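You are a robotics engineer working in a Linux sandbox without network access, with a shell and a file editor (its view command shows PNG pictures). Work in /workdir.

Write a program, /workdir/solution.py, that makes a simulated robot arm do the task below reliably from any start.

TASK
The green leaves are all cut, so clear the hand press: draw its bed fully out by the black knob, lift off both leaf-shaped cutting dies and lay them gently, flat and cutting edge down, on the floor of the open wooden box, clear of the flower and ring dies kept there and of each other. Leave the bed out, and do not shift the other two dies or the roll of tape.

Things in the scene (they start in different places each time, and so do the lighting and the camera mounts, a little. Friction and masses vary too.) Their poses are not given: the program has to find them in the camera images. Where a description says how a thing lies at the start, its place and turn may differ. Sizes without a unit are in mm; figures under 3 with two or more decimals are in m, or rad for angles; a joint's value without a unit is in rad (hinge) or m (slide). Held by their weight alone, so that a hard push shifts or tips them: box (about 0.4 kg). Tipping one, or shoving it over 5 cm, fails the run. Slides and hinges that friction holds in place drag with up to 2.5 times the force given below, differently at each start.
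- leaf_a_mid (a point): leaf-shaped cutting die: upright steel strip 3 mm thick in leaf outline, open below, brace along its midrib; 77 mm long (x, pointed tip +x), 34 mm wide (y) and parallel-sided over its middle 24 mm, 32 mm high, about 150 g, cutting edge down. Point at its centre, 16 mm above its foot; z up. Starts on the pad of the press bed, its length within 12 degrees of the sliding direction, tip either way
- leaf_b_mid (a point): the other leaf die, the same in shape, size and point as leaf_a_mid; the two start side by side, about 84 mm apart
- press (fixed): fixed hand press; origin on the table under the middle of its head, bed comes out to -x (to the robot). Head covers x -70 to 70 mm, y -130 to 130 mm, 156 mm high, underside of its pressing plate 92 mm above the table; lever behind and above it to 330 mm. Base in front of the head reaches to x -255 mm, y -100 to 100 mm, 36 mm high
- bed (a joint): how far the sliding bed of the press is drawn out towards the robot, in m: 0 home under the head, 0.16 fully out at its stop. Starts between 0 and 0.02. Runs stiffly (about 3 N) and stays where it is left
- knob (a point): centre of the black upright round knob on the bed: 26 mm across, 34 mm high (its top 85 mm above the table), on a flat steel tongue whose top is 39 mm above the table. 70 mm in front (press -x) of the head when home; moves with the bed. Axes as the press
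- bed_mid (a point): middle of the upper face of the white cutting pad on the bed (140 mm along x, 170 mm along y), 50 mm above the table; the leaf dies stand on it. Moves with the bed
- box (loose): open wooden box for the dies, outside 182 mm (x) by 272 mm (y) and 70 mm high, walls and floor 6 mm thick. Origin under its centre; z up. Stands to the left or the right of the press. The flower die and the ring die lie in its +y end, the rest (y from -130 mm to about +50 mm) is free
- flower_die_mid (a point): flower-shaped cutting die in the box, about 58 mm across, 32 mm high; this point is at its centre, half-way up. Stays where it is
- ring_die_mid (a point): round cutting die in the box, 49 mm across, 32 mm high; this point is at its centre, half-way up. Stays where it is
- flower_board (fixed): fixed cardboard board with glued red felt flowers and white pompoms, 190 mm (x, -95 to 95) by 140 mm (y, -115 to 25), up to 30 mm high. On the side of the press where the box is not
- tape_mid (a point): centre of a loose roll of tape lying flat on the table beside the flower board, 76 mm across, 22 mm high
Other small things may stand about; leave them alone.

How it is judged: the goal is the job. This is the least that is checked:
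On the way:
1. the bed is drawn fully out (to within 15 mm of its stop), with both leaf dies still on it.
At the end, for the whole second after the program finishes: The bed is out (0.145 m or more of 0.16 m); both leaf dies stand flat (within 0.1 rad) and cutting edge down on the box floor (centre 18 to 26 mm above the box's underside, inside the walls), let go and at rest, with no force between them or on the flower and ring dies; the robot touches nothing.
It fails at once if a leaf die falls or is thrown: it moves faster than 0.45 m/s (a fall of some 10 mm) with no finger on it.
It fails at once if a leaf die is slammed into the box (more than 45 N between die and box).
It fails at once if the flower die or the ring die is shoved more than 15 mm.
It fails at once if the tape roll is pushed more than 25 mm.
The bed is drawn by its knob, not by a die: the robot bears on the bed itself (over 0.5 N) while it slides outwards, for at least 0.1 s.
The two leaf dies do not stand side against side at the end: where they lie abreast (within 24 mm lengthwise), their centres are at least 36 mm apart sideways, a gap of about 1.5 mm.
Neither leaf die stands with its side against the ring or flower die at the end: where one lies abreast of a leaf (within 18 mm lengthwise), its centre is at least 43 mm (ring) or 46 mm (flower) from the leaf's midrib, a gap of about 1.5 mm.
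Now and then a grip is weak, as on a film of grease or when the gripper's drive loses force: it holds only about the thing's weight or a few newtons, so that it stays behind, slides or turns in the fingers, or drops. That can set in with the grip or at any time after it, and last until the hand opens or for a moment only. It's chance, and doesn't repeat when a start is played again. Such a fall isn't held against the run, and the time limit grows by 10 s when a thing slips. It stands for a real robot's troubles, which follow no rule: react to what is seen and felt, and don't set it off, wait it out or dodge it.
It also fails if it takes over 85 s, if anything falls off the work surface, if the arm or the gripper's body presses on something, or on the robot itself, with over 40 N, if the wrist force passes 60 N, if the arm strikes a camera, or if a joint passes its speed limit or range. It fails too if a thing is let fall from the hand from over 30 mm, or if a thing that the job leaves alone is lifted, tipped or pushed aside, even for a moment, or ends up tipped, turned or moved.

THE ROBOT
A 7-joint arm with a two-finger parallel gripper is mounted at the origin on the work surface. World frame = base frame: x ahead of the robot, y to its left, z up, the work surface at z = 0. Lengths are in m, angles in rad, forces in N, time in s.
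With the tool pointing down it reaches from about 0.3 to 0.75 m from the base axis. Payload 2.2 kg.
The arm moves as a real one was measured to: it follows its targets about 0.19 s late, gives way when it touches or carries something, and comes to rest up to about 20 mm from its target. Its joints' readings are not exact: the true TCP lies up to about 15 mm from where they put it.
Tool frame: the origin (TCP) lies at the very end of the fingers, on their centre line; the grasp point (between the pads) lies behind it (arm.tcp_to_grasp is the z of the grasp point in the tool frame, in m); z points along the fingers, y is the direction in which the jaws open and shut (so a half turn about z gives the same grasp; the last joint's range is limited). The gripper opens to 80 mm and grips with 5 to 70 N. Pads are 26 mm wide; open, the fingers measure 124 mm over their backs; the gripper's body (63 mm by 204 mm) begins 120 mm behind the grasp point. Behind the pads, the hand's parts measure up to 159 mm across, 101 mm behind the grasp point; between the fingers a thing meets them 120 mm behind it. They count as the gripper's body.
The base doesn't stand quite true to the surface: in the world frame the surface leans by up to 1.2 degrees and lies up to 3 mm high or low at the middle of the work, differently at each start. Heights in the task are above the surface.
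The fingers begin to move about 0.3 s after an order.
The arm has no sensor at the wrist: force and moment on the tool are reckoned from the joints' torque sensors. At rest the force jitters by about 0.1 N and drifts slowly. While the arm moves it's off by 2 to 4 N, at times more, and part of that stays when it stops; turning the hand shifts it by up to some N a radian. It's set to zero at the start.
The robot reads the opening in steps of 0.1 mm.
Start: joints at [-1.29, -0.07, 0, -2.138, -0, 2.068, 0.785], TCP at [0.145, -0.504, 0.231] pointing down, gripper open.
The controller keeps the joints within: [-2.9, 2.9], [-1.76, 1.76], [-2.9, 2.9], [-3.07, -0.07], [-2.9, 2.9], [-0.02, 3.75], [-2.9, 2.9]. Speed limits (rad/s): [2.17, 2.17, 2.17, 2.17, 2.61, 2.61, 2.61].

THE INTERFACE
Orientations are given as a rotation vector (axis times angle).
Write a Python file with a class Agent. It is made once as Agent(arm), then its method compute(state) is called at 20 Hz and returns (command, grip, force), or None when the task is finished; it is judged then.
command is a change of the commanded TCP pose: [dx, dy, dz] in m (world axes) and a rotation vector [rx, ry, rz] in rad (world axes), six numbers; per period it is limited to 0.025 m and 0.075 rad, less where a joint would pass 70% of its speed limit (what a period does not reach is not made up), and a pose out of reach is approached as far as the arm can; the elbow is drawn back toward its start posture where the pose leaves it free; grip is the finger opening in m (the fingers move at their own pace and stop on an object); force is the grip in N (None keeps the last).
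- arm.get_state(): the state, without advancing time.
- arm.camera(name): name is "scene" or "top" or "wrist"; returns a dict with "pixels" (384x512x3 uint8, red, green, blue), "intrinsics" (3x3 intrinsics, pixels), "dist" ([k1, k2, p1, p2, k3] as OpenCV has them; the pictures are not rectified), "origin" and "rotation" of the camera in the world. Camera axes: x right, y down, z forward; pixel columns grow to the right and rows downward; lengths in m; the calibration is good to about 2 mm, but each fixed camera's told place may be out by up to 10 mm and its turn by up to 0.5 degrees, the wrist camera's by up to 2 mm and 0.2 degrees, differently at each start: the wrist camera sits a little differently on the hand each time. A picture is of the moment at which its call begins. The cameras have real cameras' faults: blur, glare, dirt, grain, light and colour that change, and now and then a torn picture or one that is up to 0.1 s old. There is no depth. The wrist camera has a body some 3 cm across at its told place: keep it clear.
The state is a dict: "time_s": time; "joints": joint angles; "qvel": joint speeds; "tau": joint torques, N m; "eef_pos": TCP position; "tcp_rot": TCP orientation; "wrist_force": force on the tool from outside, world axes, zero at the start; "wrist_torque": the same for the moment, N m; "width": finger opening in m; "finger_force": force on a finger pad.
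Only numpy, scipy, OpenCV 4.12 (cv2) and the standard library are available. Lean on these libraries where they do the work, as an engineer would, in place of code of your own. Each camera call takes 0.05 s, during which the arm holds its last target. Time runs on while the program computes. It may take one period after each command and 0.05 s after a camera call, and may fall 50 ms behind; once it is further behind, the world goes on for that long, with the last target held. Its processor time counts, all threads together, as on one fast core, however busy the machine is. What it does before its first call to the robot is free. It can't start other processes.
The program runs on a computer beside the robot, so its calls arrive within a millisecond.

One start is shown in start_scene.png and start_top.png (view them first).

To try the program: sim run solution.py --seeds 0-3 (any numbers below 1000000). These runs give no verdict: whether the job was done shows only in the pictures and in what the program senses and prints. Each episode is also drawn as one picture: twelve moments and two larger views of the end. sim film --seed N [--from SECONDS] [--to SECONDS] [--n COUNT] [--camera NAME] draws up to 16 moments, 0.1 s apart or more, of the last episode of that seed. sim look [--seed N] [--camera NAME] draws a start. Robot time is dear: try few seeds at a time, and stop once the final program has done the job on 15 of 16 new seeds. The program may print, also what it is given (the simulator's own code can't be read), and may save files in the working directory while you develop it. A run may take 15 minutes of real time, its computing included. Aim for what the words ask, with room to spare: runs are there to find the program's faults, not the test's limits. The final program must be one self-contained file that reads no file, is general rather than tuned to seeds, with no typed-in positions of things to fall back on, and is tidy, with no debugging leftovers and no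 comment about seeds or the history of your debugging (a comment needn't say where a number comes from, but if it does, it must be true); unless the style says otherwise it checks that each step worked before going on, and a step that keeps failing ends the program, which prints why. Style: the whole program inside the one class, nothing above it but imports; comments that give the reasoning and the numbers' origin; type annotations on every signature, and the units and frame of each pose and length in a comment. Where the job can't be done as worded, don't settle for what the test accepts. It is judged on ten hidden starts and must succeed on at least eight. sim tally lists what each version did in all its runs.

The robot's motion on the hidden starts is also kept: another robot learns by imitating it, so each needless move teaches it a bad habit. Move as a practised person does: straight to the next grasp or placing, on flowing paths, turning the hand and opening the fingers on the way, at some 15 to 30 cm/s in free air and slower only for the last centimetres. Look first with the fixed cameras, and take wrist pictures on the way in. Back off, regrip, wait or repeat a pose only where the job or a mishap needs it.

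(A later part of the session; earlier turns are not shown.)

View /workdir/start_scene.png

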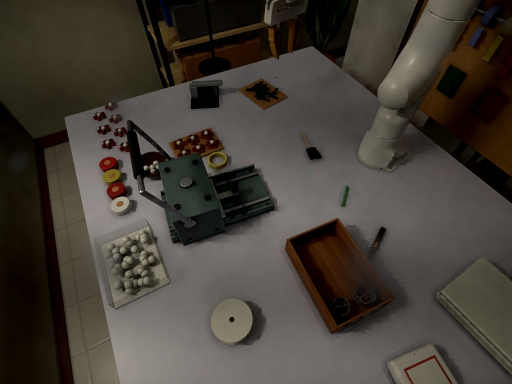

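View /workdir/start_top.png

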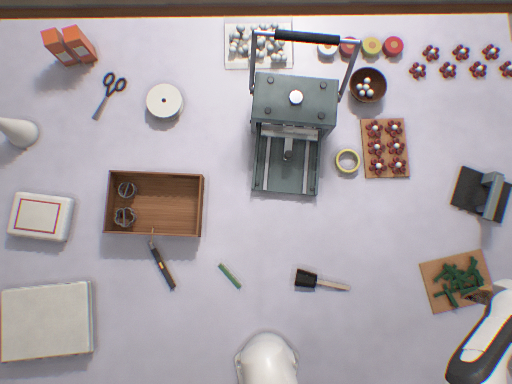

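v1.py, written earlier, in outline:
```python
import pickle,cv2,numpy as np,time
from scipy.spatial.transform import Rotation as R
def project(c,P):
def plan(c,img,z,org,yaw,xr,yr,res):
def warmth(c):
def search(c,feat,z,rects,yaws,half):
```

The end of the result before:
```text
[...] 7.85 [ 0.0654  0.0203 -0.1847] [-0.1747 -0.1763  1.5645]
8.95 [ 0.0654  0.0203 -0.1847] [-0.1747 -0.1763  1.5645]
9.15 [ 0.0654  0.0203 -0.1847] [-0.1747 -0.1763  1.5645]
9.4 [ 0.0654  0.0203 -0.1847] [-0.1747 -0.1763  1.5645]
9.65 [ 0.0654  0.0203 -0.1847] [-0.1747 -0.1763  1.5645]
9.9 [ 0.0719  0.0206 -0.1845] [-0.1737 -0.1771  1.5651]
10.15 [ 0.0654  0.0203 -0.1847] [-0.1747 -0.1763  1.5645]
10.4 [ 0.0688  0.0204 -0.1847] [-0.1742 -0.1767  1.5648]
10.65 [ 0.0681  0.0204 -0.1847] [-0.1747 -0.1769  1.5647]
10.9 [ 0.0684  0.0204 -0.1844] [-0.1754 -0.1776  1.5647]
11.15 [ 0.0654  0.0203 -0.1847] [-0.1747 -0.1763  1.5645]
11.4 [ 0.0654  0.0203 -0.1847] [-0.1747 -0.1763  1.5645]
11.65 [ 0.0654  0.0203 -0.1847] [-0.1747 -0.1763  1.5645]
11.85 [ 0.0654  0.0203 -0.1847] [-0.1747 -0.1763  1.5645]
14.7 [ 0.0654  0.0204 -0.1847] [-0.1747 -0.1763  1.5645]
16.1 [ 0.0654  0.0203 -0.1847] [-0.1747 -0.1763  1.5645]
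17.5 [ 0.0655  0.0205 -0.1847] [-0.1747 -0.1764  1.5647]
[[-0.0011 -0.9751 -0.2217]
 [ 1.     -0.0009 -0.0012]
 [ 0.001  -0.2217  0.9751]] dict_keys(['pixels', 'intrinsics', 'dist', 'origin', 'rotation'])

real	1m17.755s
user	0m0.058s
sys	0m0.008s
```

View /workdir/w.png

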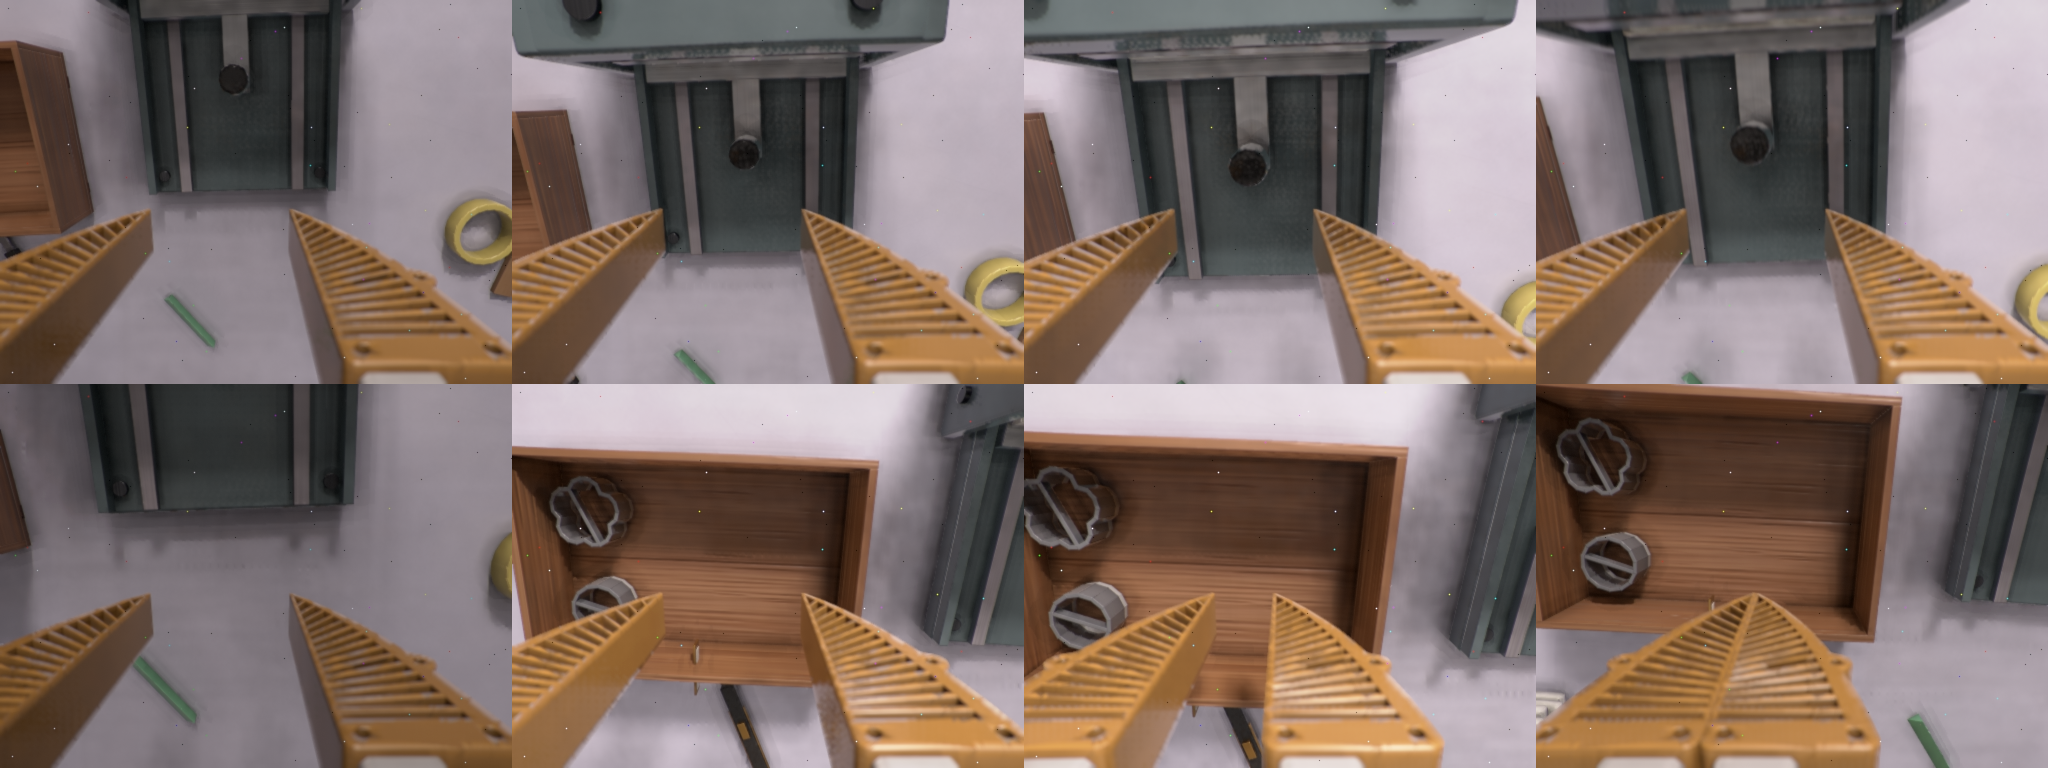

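```bash
cd /workdir; cat > an2.py <<'E'
import pickle,numpy as np,cv2
from v1 import *
np.set_printoptions(precision=4,suppress=True,linewidth=200)
log,pics,p,b=pickle.load(open('data/ex1.pkl','rb'))
def ray(c,uv):
    n=cv2.undistortPoints(np.array([[uv]],'f8'),c['intrinsics'],c['dist'])[0,0]
    d=R.from_rotvec(c['rotation']).apply([*n,1]);return c['origin'],d/np.linalg.norm(d)
def tri(obs):
    A=0;B=0
    for i,uv in obs:
        o,d=ray(pics[i][2],uv);M=np.eye(3)-np.outer(d,d);A=A+M;B=B+M@o
    X=np.linalg.solve(A,B);return X,[project(pics[i][2],X)-uv for i,uv in obs]
print(p,b)
print('knob',tri([(1,(233,79)),(2,(233,153)),(3,(223,167))]))
print('railL',tri([(1,(186,192)),(2,(185,254)),(3,(170,278)),(-4,(151,125))]))
print('railR',tri([(1,(298,189)),(-4,(301,120))]))
ims=[cv2.resize(pics[i][2]['pixels'][:,:,::-1],None,fx=2,fy=2,interpolation=cv2.INTER_CUBIC) for i in (1,2,3,-4)]
cv2.imwrite('w.png',(255*(np.vstack([np.hstack(ims[:2]),np.hstack(ims[2:])])/255)**0.7).astype('u1'))
E
python3 an2.py
```

View /workdir/w.png

```text
(np.float32(0.6598845), np.float64(0.675), np.float64(0.05999999999999994), np.float64(0.06981317007977318)) (np.float32(0.8135595), np.float64(0.45), np.float64(0.3699999999999999), np.float64(0.17453292519943295))
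knob (array([0.5428, 0.051 , 0.083 ]), [array([-1.0237, -0.4262]), array([-1.1628,  0.7206]), array([ 2.7348, -0.3816])])
railL (array([0.4264, 0.1001, 0.0273]), [array([-1.0403, -0.7645]), array([-1.7856,  0.3356]), array([1.6402, 0.5251]), array([1.9425, 0.1103])])
railR (array([ 0.4385, -0.0201,  0.029 ]), [array([-1.9832, -0.2513]), array([2.6941, 0.2762])])
```

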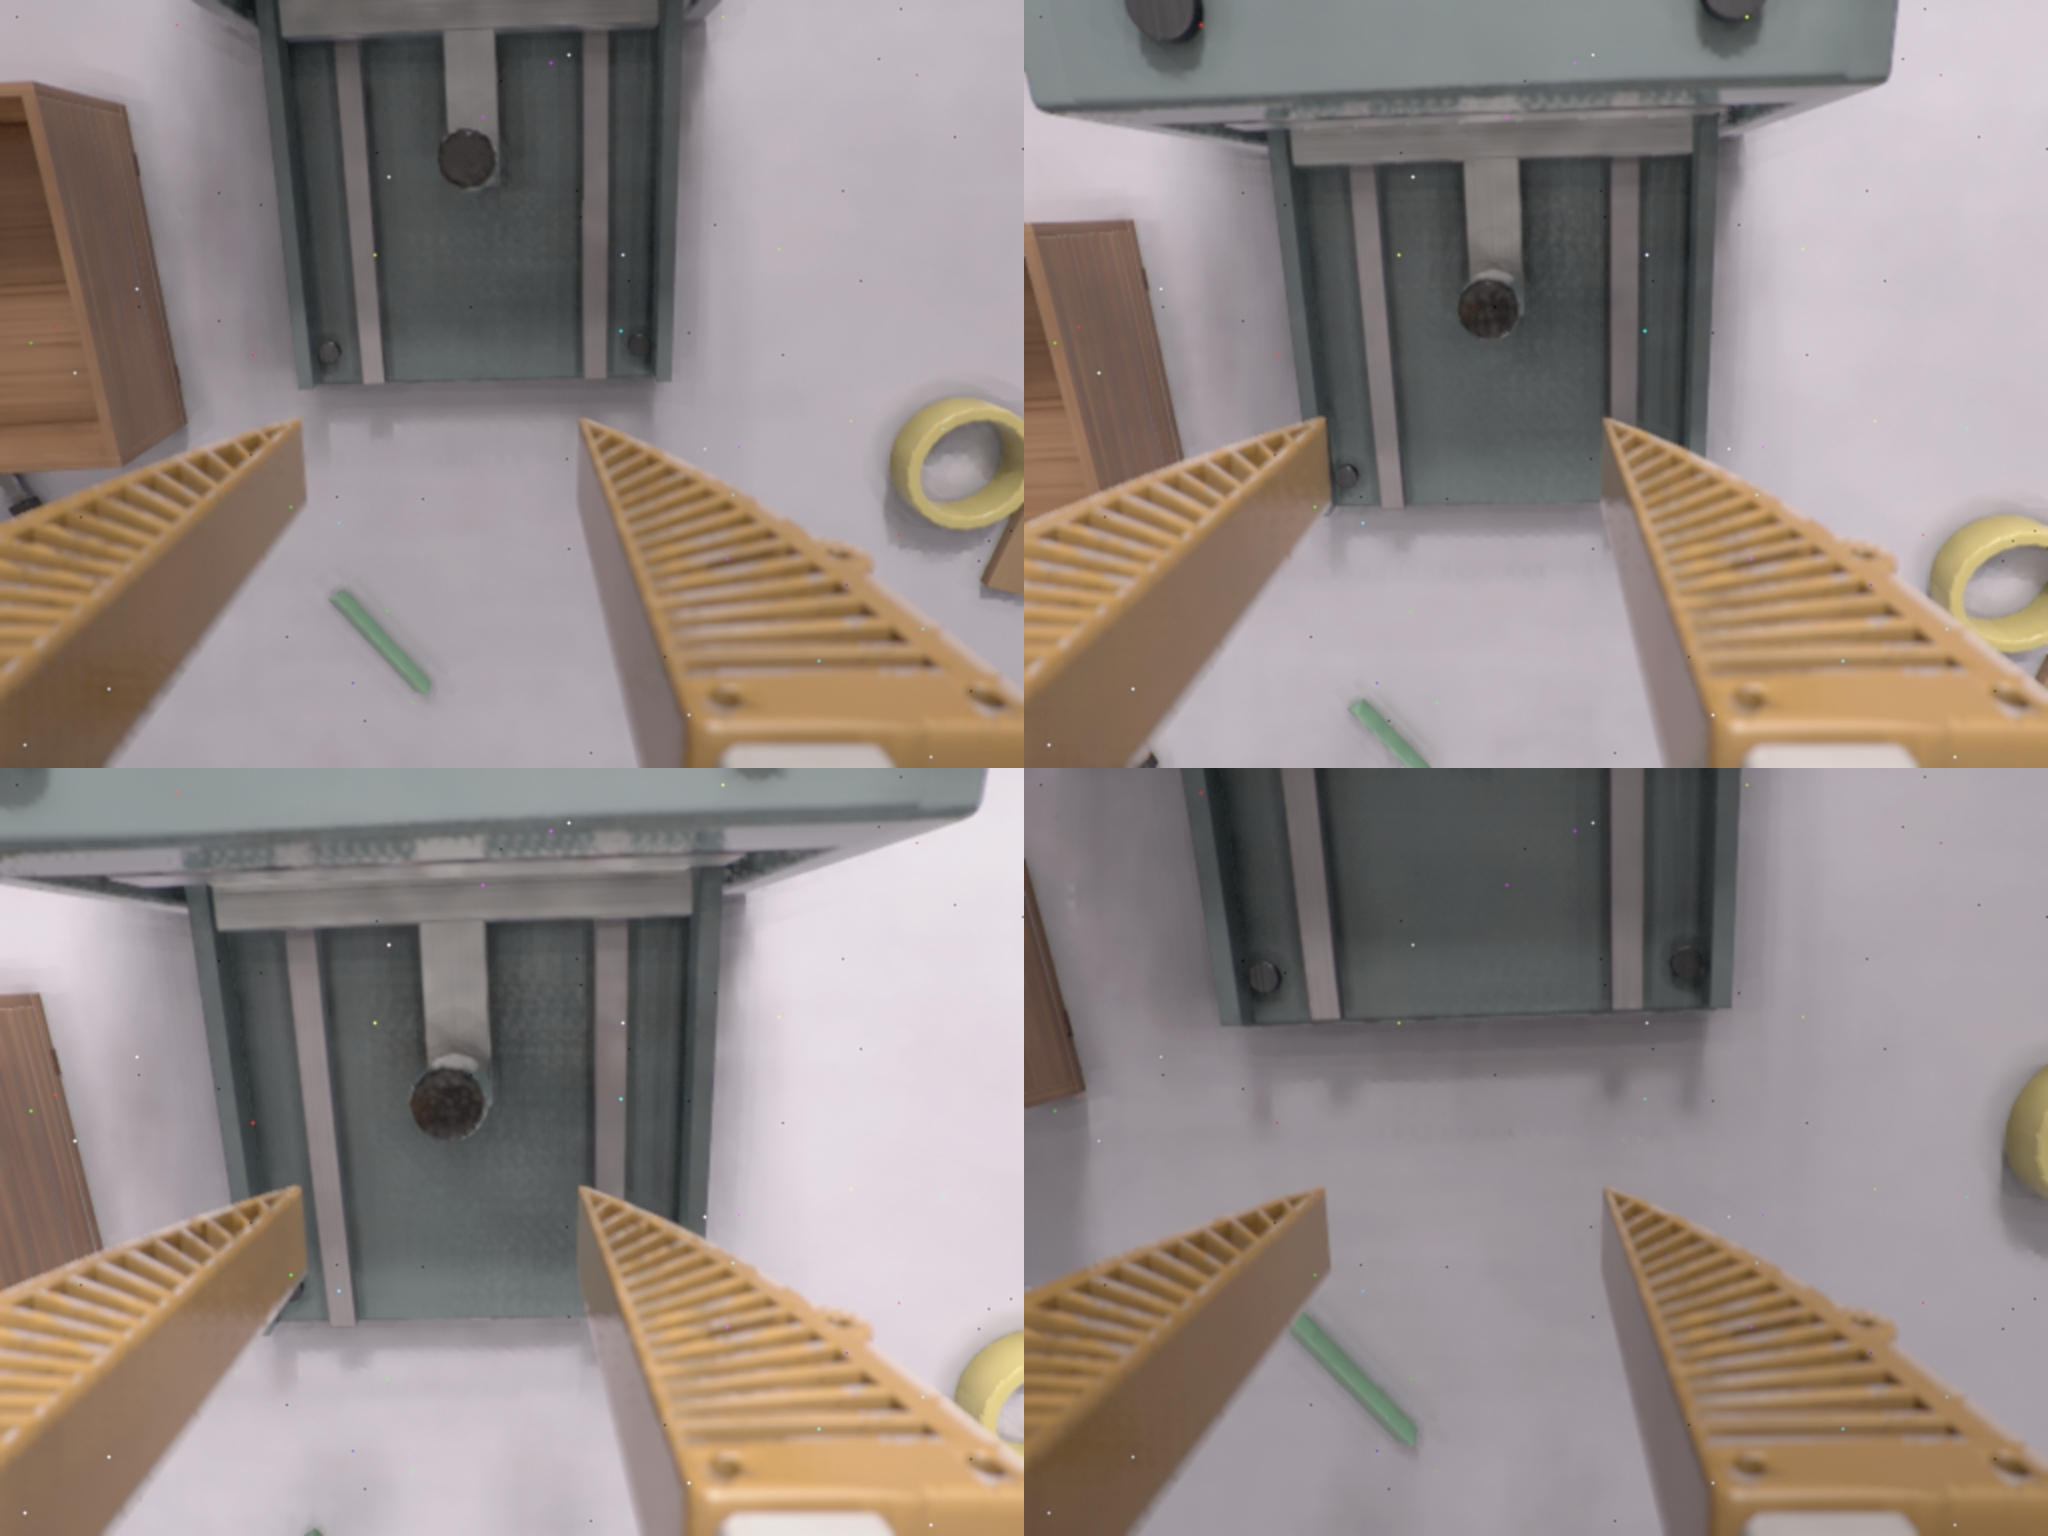

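```bash
cd /workdir; cat > exbase.py <<'E'
import numpy as np, cv2, pickle, sys
from scipy.spatial.transform import Rotation as R
class Base:
    def __init__(self, arm):
        self.arm=arm; self.log=[]; self.pics=[]
        s=self.s=arm.get_state(); self.cp=s['eef_pos'].copy(); self.cr=R.from_rotvec(s['tcp_rot'])
        self.start=np.r_[self.cp,-1.29]; self.goal=self.start.copy(); self.moves=[]; self.bias=np.zeros(6); self.gain=np.ones(6)*2.5
        self.g=0.08; self.f=30; self.gen=self.run()
    def ref(self,t):
        p=self.start.copy()
        for t0,T,d in self.moves:
            u=np.clip((t-t0)/T,0,1); p+=d*u*u*(3-2*u)
        return p
    def go(self,g,T,delay=0):
        g=np.array([self.goal[i] if v is None else v for i,v in enumerate(g)])
        self.moves.append((self.s['time_s']+delay,T,g-self.goal)); self.goal=g
    def wait(self,T,snap=0):
        t=self.s['time_s']+T;i=0
        while self.s['time_s']<t-1e-6:
            i+=1
            if snap and i%snap==0:self.snap()
            yield
    def snap(self,n='wrist'):
        s=self.arm.get_state(); self.pics.append((n,s,self.arm.camera(n)))
    def compute(self,s):
        self.s=s
        if next(self.gen,0)==0:
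            pickle.dump((self.log,self.pics),open(self.out,'wb')); return None
        rot=lambda a:R.from_euler('z',a)*R.from_euler('x',np.pi)
        t=s['time_s'];old=self.ref(t-0.15)
        e=np.r_[old[:3]-s['eef_pos'],(rot(old[3])*R.from_rotvec(s['tcp_rot']).inv()).as_rotvec()]
        self.bias+=0.05*self.gain*np.clip(e,[-.006]*3+[-.03]*3,[.006]*3+[.03]*3)
        r=self.ref(self.arm.get_state()['time_s']+0.05)
        dp=r[:3]+self.bias[:3]-self.cp; dp*=min(1,0.024/(np.linalg.norm(dp)+1e-9))
        dr=(R.from_rotvec(self.bias[3:])*rot(r[3])*self.cr.inv()).as_rotvec(); dr*=min(1,0.07/(np.linalg.norm(dr)+1e-9))
        self.log.append((s,old,e,self.bias.copy(),self.g,self.cp.copy()))
        self.cp+=dp; self.cr=R.from_rotvec(dr)*self.cr
        return np.r_[dp,dr],self.g,self.f
E
cat exbase.py > ex2.py; cat >> ex2.py <<'E'
class Agent(Base):
    out='data/ex2.pkl'
    def run(self):
        a=0.097;P=lambda u,v,z:[.5428+u*np.cos(a)-v*np.sin(a),.051+u*np.sin(a)+v*np.cos(a),z,a]
        self.go(P(-0.02,0,.15),2.8); yield from self.wait(2.0); self.g=0.06
        yield from self.wait(0.5,3)
        self.go(P(0,0,.056),1.2); yield from self.wait(1.5,4)
        self.g=0.0; self.gain[:]=0; yield from self.wait(0.9); self.snap()
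        self.go(P(-.175,0,.056),1.8); yield from self.wait(2.3); self.snap();self.snap('top')
        self.go(P(-.16,0,.056),.3);self.g=0.05; yield from self.wait(0.7); self.gain[:]=2.5
        self.go(P(-.16,0,.12),.6);yield from self.wait(.4)
        self.go(P(-.06,0,.12),1);yield from self.wait(1.4,4);self.snap()
        self.go(P(-.015,0.042,.11),.8);yield from self.wait(1.2);self.snap()
        self.go(P(-.015,-0.042,.11),.8);yield from self.wait(1.2);self.snap()
E
sim run ex2.py --seeds 3; cat > an3.py <<'E'
import pickle,numpy as np,cv2,sys
np.set_printoptions(precision=1,suppress=True,linewidth=200)
log,pics=pickle.load(open(sys.argv[1],'rb'))
for s,old,e,bias,g,cp in log[::3]:
    print('%.2f'%s['time_s'],s['eef_pos']*1e3,e*1e3,bias[:3]*1e3,s['wrist_force'],g,round(s['width'],4),round(s['finger_force'],1))
print([(i,p[1]['time_s']) for i,p in enumerate(pics)])
ims=[p[2]['pixels'][:,:,::-1] for p in pics][-16:]
while len(ims)%4: ims.append(ims[0]*0)
cv2.imwrite('w.png',np.vstack([np.hstack(ims[i:i+4]) for i in range(0,len(ims),4)]))
E
python3 an3.py data/ex2.pkl
```

View /workdir/w.png

```text
seed 3: ran (13.45 s)
  peaks (forces smoothed over 0.04 s; joint_speed as a share of its limit): {'wrist_N': 15.9, 'joint_speed': 0.28}
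seed 3 drawn, picture: /workdir/pics/film_16_3.png
1 run
0.00 [ 145.  -502.7  229.4] [ 0.   0.   0.  -3.6 -1.  -0.1] [0. 0. 0.] [0. 0. 0.] 0.08 0.0805 0.0
0.15 [ 145.  -502.7  229.4] [ 0.  -0.1  0.1 -3.8 -1.1 -0.1] [ 0. -0.  0.] [-0.1 -0.1  0.2] 0.08 0.0805 0.0
0.30 [ 146.  -500.8  227.7] [ 2.2  2.6  1.1 -7.2 -2.3  8.6] [0.5 0.5 0.2] [-1.1 -0.6  0.8] 0.08 0.0805 0.0
0.45 [ 153.4 -491.8  223.8] [  3.7   6.7   3.1 -15.3  -6.   21.1] [1.8 2.4 1.2] [-1.8 -1.8 -0.5] 0.08 0.08 0.0
0.60 [ 168.5 -474.   220.4] [  2.6   9.5   3.5 -16.7  -9.7  23.7] [2.9 4.7 2.5] [-1.8 -3.1 -0.9] 0.08 0.08 0.0
0.75 [ 188.6 -447.7  218.3] [  1.1  10.1   1.7 -11.1 -14.6  19. ] [3.5 6.9 3.4] [-0.6 -2.4 -2.5] 0.08 0.08 0.0
0.90 [ 212.  -414.   216.1] [ -0.1   8.8  -0.7  -3.6 -16.1  12.8] [3.6 9.2 3.4] [-1.3 -2.2 -2.6] 0.08 0.08 0.0
1.05 [ 238.  -374.5  212.4] [ -0.9   6.2  -2.3   1.4 -11.8   8.5] [ 3.3 11.4  2.7] [-1.  -2.2 -2.5] 0.08 0.08 0.0
1.20 [ 265.1 -331.2  206.8] [-0.6  3.1 -2.5  4.7 -6.9  6. ] [ 3.1 13.   1.8] [-3.  -2.5 -2.1] 0.08 0.08 0.0
1.35 [ 293.1 -285.7  200.2] [ 0.6  0.1 -2.   7.9 -3.1  4.4] [ 3.1 13.4  1. ] [-1.7 -2.3 -0.4] 0.08 0.08 0.0
1.50 [ 321.5 -239.8  193.3] [ 2.3 -1.8 -1.5 12.2  0.2  2.6] [ 3.8 12.9  0.4] [-2.5 -2.  -1.6] 0.08 0.08 0.0
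1.65 [ 349.7 -195.3  187.3] [ 4.5 -2.  -1.8 16.8  4.6 -2.2] [ 5.2 12.2 -0.2] [-3.  -0.8 -2.3] 0.08 0.08 0.0
1.80 [ 375.9 -152.9  182.4] [ 8.2 -0.9 -3.2 24.3 11.7 -8.8] [ 7.3 11.7 -1.3] [-1.8 -2.6 -1.3] 0.08 0.08 0.0
1.95 [ 401.2 -112.4  176.1] [ 11.5   0.6  -2.9  26.6  15.9 -15.8] [ 9.6 11.7 -2.5] [-2.2 -2.8 -1.5] 0.08 0.08 0.0
2.10 [428.9 -72.3 170.3] [ 10.7  -0.3  -2.8  12.7  19.  -12.8] [11.8 11.8 -3.5] [-3.1 -1.8 -2.6] 0.06 0.08 0.0
2.30 [461.9 -26.5 162.8] [ 9.3  0.2 -2.  -9.5 13.7 -0.7] [14.1 11.5 -4.4] [-3.7 -1.9 -0.9] 0.06 0.08 0.0
2.50 [491.   10.2 155.8] [  5.8   0.7  -0.3 -12.    4.8  -1.9] [16.3 11.7 -4.7] [-2.6 -2.  -2.2] 0.06 0.0642 0.0
2.65 [510.5  34.  151.2] [  0.3  -2.6   1.4 -10.5   2.7 -10.1] [17.2 11.3 -4.4] [-3.2 -1.1 -1.6] 0.06 0.0602 0.0
2.85 [527.   55.3 143.1] [ -4.   -8.2   0.2 -11.1  -2.5 -16.5] [15.9  9.1 -4. ] [-1.8 -1.5  0.2] 0.06 0.06 0.0
3.05 [533.6  58.8 127.6] [ -5.6  -9.3  -2.   -9.4  -7.2 -20.5] [13.9  6.8 -4.5] [-1.6 -0.7 -0.1] 0.06 0.06 0.0
3.25 [538.8  55.2 106.5] [ -5.9  -5.1  -3.5  -6.   -6.  -13.7] [11.7  4.7 -5.7] [-1.8 -2.  -0.5] 0.06 0.06 0.0
3.40 [541.8  53.8  89.1] [-5.3 -3.4 -3.4 -5.2 -5.8 -8.5] [ 9.7  3.2 -7. ] [-3.2 -1.5 -0.5] 0.06 0.06 0.0
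3.60 [544.4  53.1  66.2] [-3.8 -2.3  0.4 -4.9 -6.5 -3.2] [ 8.1  2.3 -7.2] [-2.4 -0.4 -0.4] 0.06 0.06 0.0
3.80 [545.4  52.8  51.1] [-2.7 -1.8  5.3 -4.8 -7.  -0.1] [ 6.9  1.5 -5.9] [-2.8 -0.2 -1.3] 0.06 0.06 0.0
4.00 [546.1  52.1  48.4] [-3.3 -1.1  7.6 -1.8 -5.5 -0.2] [ 6.2  1.1 -4.4] [-2.9  0.4 -0.8] 0.0 0.06 0.0
4.15 [546.5  51.9  48. ] [-3.7 -0.9  8.   0.8 -3.9 -1. ] [ 6.2  1.1 -4.4] [-3.3  0.4 -0.8] 0.0 0.06 0.0
4.30 [546.7  51.1  47.6] [-3.9 -0.1  8.4  4.3 -3.2 -1.4] [ 6.2  1.1 -4.4] [-3.3  0.7 -0.6] 0.0 0.06 0.0
4.45 [546.9  50.4  47.1] [-4.1  0.6  8.9  8.  -2.8 -2. ] [ 6.2  1.1 -4.4] [-3.9  0.6 -0.4] 0.0 0.0492 0.0
4.60 [547.   49.7  46.6] [-4.2  1.3  9.4 11.6 -2.3 -2.7] [ 6.2  1.1 -4.4] [-3.8  0.5 -0.2] 0.0 0.0343 0.0
4.75 [546.6  53.9  46.6] [-3.8 -2.9  9.4 10.2 -2.3 -5.1] [ 6.2  1.1 -4.4] [-4.3 -0.1  1.2] 0.0 0.0234 30.0
4.90 [546.7  53.9  46.6] [-3.9 -2.9  9.4 13.1 -2.  -5.8] [ 6.2  1.1 -4.4] [-4.5  1.6 -0.6] 0.0 0.0234 30.0
5.10 [546.7  53.8  46.6] [-4.2 -2.9  9.4 14.3 -2.  -3.7] [ 6.2  1.1 -4.4] [-4.1  1.5 -0.9] 0.0 0.0234 30.0
5.25 [546.6  53.9  46.6] [-9.8 -3.5  9.4 13.7  2.3 -0.8] [ 6.2  1.1 -4.4] [-1.2  1.8 -1.9] 0.0 0.0234 30.0
5.40 [544.8  53.8  46.6] [-19.2  -4.5   9.4  11.9  13.9   2.7] [ 6.2  1.1 -4.4] [ 2.   2.  -1.8] 0.0 0.0234 30.0
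5.55 [534.7  53.   46.4] [-24.8  -5.1   9.6  11.2  17.3   4. ] [ 6.2  1.1 -4.4] [ 4.3  2.2 -2.5] 0.0 0.0234 30.0
5.70 [518.   51.4  45.9] [-27.   -5.4  10.1  11.1  16.6   4. ] [ 6.2  1.1 -4.4] [ 4.9  2.3 -2.3] 0.0 0.0234 30.0
5.85 [497.6  49.5  45.4] [-27.5  -5.6  10.6  11.5  14.7   3.8] [ 6.2  1.1 -4.4] [ 4.8  1.5 -3.3] 0.0 0.0234 30.0
6.00 [475.4  47.4  44.8] [-27.   -5.6  11.2  12.1  12.3   3.7] [ 6.2  1.1 -4.4] [ 4.   2.6 -4.6] 0.0 0.0234 30.0
6.15 [452.9  45.3  44.2] [-25.7  -5.5  11.8  12.9   9.5   3.6] [ 6.2  1.1 -4.4] [ 3.9  3.4 -4.2] 0.0 0.0234 30.0
6.30 [431.2  43.2  43.6] [-23.7  -5.4  12.4  14.    6.6   3.6] [ 6.2  1.1 -4.4] [ 4.6  2.  -4.4] 0.0 0.0234 30.0
6.45 [411.5  41.3  43.1] [-20.9  -5.1  12.9  15.3   3.8   4. ] [ 6.2  1.1 -4.4] [ 3.3  2.6 -5.7] 0.0 0.0234 30.0
6.60 [395.3  39.7  42.8] [-17.6  -4.8  13.2  16.8   1.2   4.7] [ 6.2  1.1 -4.4] [ 3.2  3.8 -5.7] 0.0 0.0234 30.0
6.75 [387.1  39.   42.6] [-16.9  -4.8  13.4  16.8   8.6   5.1] [ 6.2  1.1 -4.4] [ 6.6  4.5 -6.3] 0.0 0.0234 30.0
6.90 [387.2  39.1  42.7] [-18.6  -5.   13.3  15.9  15.3   5.1] [ 6.2  1.1 -4.4] [ 7.1  4.2 -9.8] 0.0 0.0234 30.0
7.05 [387.2  39.1  42.8] [-18.6  -5.   13.2  15.4  15.3   5.4] [ 6.2  1.1 -4.4] [  7.3   4.1 -10.7] 0.0 0.0234 30.0
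7.20 [387.2  39.1  42.8] [-18.6  -5.1  13.2  15.   15.3   5.7] [ 6.2  1.1 -4.4] [  7.7   4.  -11.4] 0.05 0.0234 30.0
7.45 [387.3  39.1  42.8] [-14.8  -4.7  13.2  14.5  15.6   6. ] [ 6.2  1.1 -4.4] [  6.3   3.8 -11.7] 0.05 0.0234 30.0
7.60 [387.5  39.2  42.8] [-5.1 -3.8 13.2 14.2 15.7  6.2] [ 6.2  1.1 -4.4] [ 2.6  3.3 -9. ] 0.05 0.0234 30.0
7.75 [388.5  37.4  43.7] [-5.  -1.9 12.3 13.5 17.8 11.4] [ 6.2  1.1 -4.4] [-2.1  0.8 -0.6] 0.05 0.0342 0.0
7.90 [390.   35.   45.1] [-6.4  0.5 10.9 12.7 21.4 16.9] [ 5.5  1.2 -3.6] [-2.4  0.6 -1.1] 0.05 0.0479 0.0
8.05 [390.   34.6  45.7] [-6.5  0.9 10.3 12.4 21.3 17.3] [ 3.2  1.5 -1.4] [-2.1  0.7 -1.5] 0.05 0.0499 0.0
8.20 [387.7  33.8  51.1] [-4.1  1.7 14.9 14.6  8.1 10.5] [1.4 2.  0.9] [-2.2 -0.8 -4. ] 0.05 0.05 0.0
8.35 [387.4  32.   69.8] [-3.9  3.5 18.2 18.4 -3.5  3.4] [-0.   3.1  3.1] [-1.8 -1.1 -3.2] 0.05 0.05 0.0
8.55 [390.3  32.2 104.8] [-3.9  3.6 10.5 15.9  2.  -0.6] [-1.6  4.5  5.4] [-2.5 -0.6 -3.1] 0.05 0.05 0.0
8.70 [396.6  34.1 120.8] [ 2.5  2.9 -0.8 11.8 17.2 -2.4] [-1.6  5.7  6.4] [-3.4 -0.  -2.2] 0.05 0.05 0.0
8.90 [413.5  37.5 128.7] [12.4  2.1 -8.7  5.9 26.5 -3.3] [0.7 6.5 4.1] [-4.7 -0.  -2.2] 0.05 0.05 0.0
9.10 [442.3  41.6 129.4] [12.8  0.9 -9.4  0.  21.6 -3.3] [2.9 7.  1.9] [-3.2 -0.  -1.5] 0.05 0.05 0.0
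9.30 [470.1  45.1 124.6] [ 7.  -0.5 -4.6 -5.2  6.6 -2.4] [ 5.2  7.1 -0.2] [-3.7 -0.3 -0.7] 0.05 0.05 0.0
9.45 [482.9  46.7 119.7] [ 0.2 -1.5  0.3 -7.4 -4.1 -1.7] [ 6.2  6.6 -0.7] [-3.8 -0.7 -1.4] 0.05 0.05 0.0
9.65 [488.4  47.4 115.9] [ -5.3  -2.3   4.1  -8.4 -11.1  -1.5] [4.4 5.8 0.6] [-3.1 -0.6 -0.9] 0.05 0.05 0.0
9.85 [488.6  47.8 115.8] [ -5.5  -2.6   4.2  -8.5 -11.3  -2.1] [2.4 4.9 2.2] [-3.3 -0.8 -0.7] 0.05 0.05 0.0
10.00 [489.1  49.8 116.4] [ -2.3  -0.4   2.7  -8.6 -10.   -6.2] [1.  4.4 3.5] [-2.9 -1.4 -1. ] 0.05 0.05 0.0
10.15 [492.8  56.9 118.6] [  3.1   2.9  -1.8  -9.3  -3.9 -10.9] [1.5 5.1 3.4] [-3.2 -2.  -1.1] 0.05 0.05 0.0
10.30 [501.1  69.2 119.4] [  6.1   3.4  -5.4 -11.1   1.9  -8.2] [3.5 6.4 1.8] [-3.4 -2.7 -1.1] 0.05 0.05 0.0
10.45 [511.9  83.5 116.8] [  5.6   0.6  -5.3 -13.6   3.4  -3.6] [ 5.7  7.1 -0.3] [-4.7 -1.  -1.4] 0.05 0.05 0.0
10.60 [521.5  94.  111.8] [  1.8  -3.2  -1.7 -12.6   1.4  -0.8] [ 6.9  6.3 -1.5] [-3.5 -0.2 -1.3] 0.05 0.05 0.0
10.75 [526.9  97.  107.1] [-3.1 -5.7  2.9 -8.7 -2.1  0.6] [ 6.3  4.4 -0.9] [-2.5 -0.8 -1.8] 0.05 0.05 0.0
10.90 [528.5  96.6 105.4] [-4.7 -5.3  4.6 -5.3 -3.4  0.9] [4.7 2.4 0.7] [-2.9 -0.6 -1. ] 0.05 0.05 0.0
11.10 [528.6  95.6 105.5] [-4.7 -5.2  4.5 -2.4 -3.7  0.5] [2.9 0.5 2.4] [-2.8  0.4 -1.1] 0.05 0.05 0.0
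11.25 [529.8  87.5 105.4] [-4.7 -9.2  4.6  1.9 -3.5 10.3] [ 1.2 -1.7  4.1] [-2.9  1.7 -2. ] 0.05 0.05 0.0
11.40 [532.6  67.8 105.9] [ -5.5 -10.5   4.1   5.5  -3.1  16.6] [-0.8 -4.   5.7] [-2.9  1.4 -2.6] 0.05 0.05 0.0
11.55 [535.5  39.9 107.6] [-6.2 -5.7  2.4  8.3 -1.7 15.7] [-3.  -6.2  6.8] [-2.3  0.5 -1.9] 0.05 0.05 0.0
11.70 [536.9  14.  109.8] [-5.7  1.4  0.2 10.4 -0.2 11.5] [-5.2 -6.6  7.2] [-2.8 -0.2 -2.3] 0.05 0.05 0.0
11.85 [535.9  -0.2 110.9] [-3.9  7.9 -0.9 11.2  0.3  6. ] [-6.9 -4.6  6.9] [-2.2 -0.6 -2.3] 0.05 0.05 0.0
12.00 [533.5  -1.5 111. ] [-1.6  9.3 -1.  11.1 -1.   0.1] [-7.9 -2.4  6.6] [-1.4  0.4 -2.5] 0.05 0.05 0.0
[(0, 2.1), (1, 2.3), (2, 2.65), (3, 2.9), (4, 3.15), (5, 3.4), (6, 3.65), (7, 3.9), (8, 4.9), (9, 7.2), (10, 7.25), (11, 8.45), (12, 8.7), (13, 8.95), (14, 9.2), (15, 9.45), (16, 9.7), (17, 10.9), (18, 12.1)]
```

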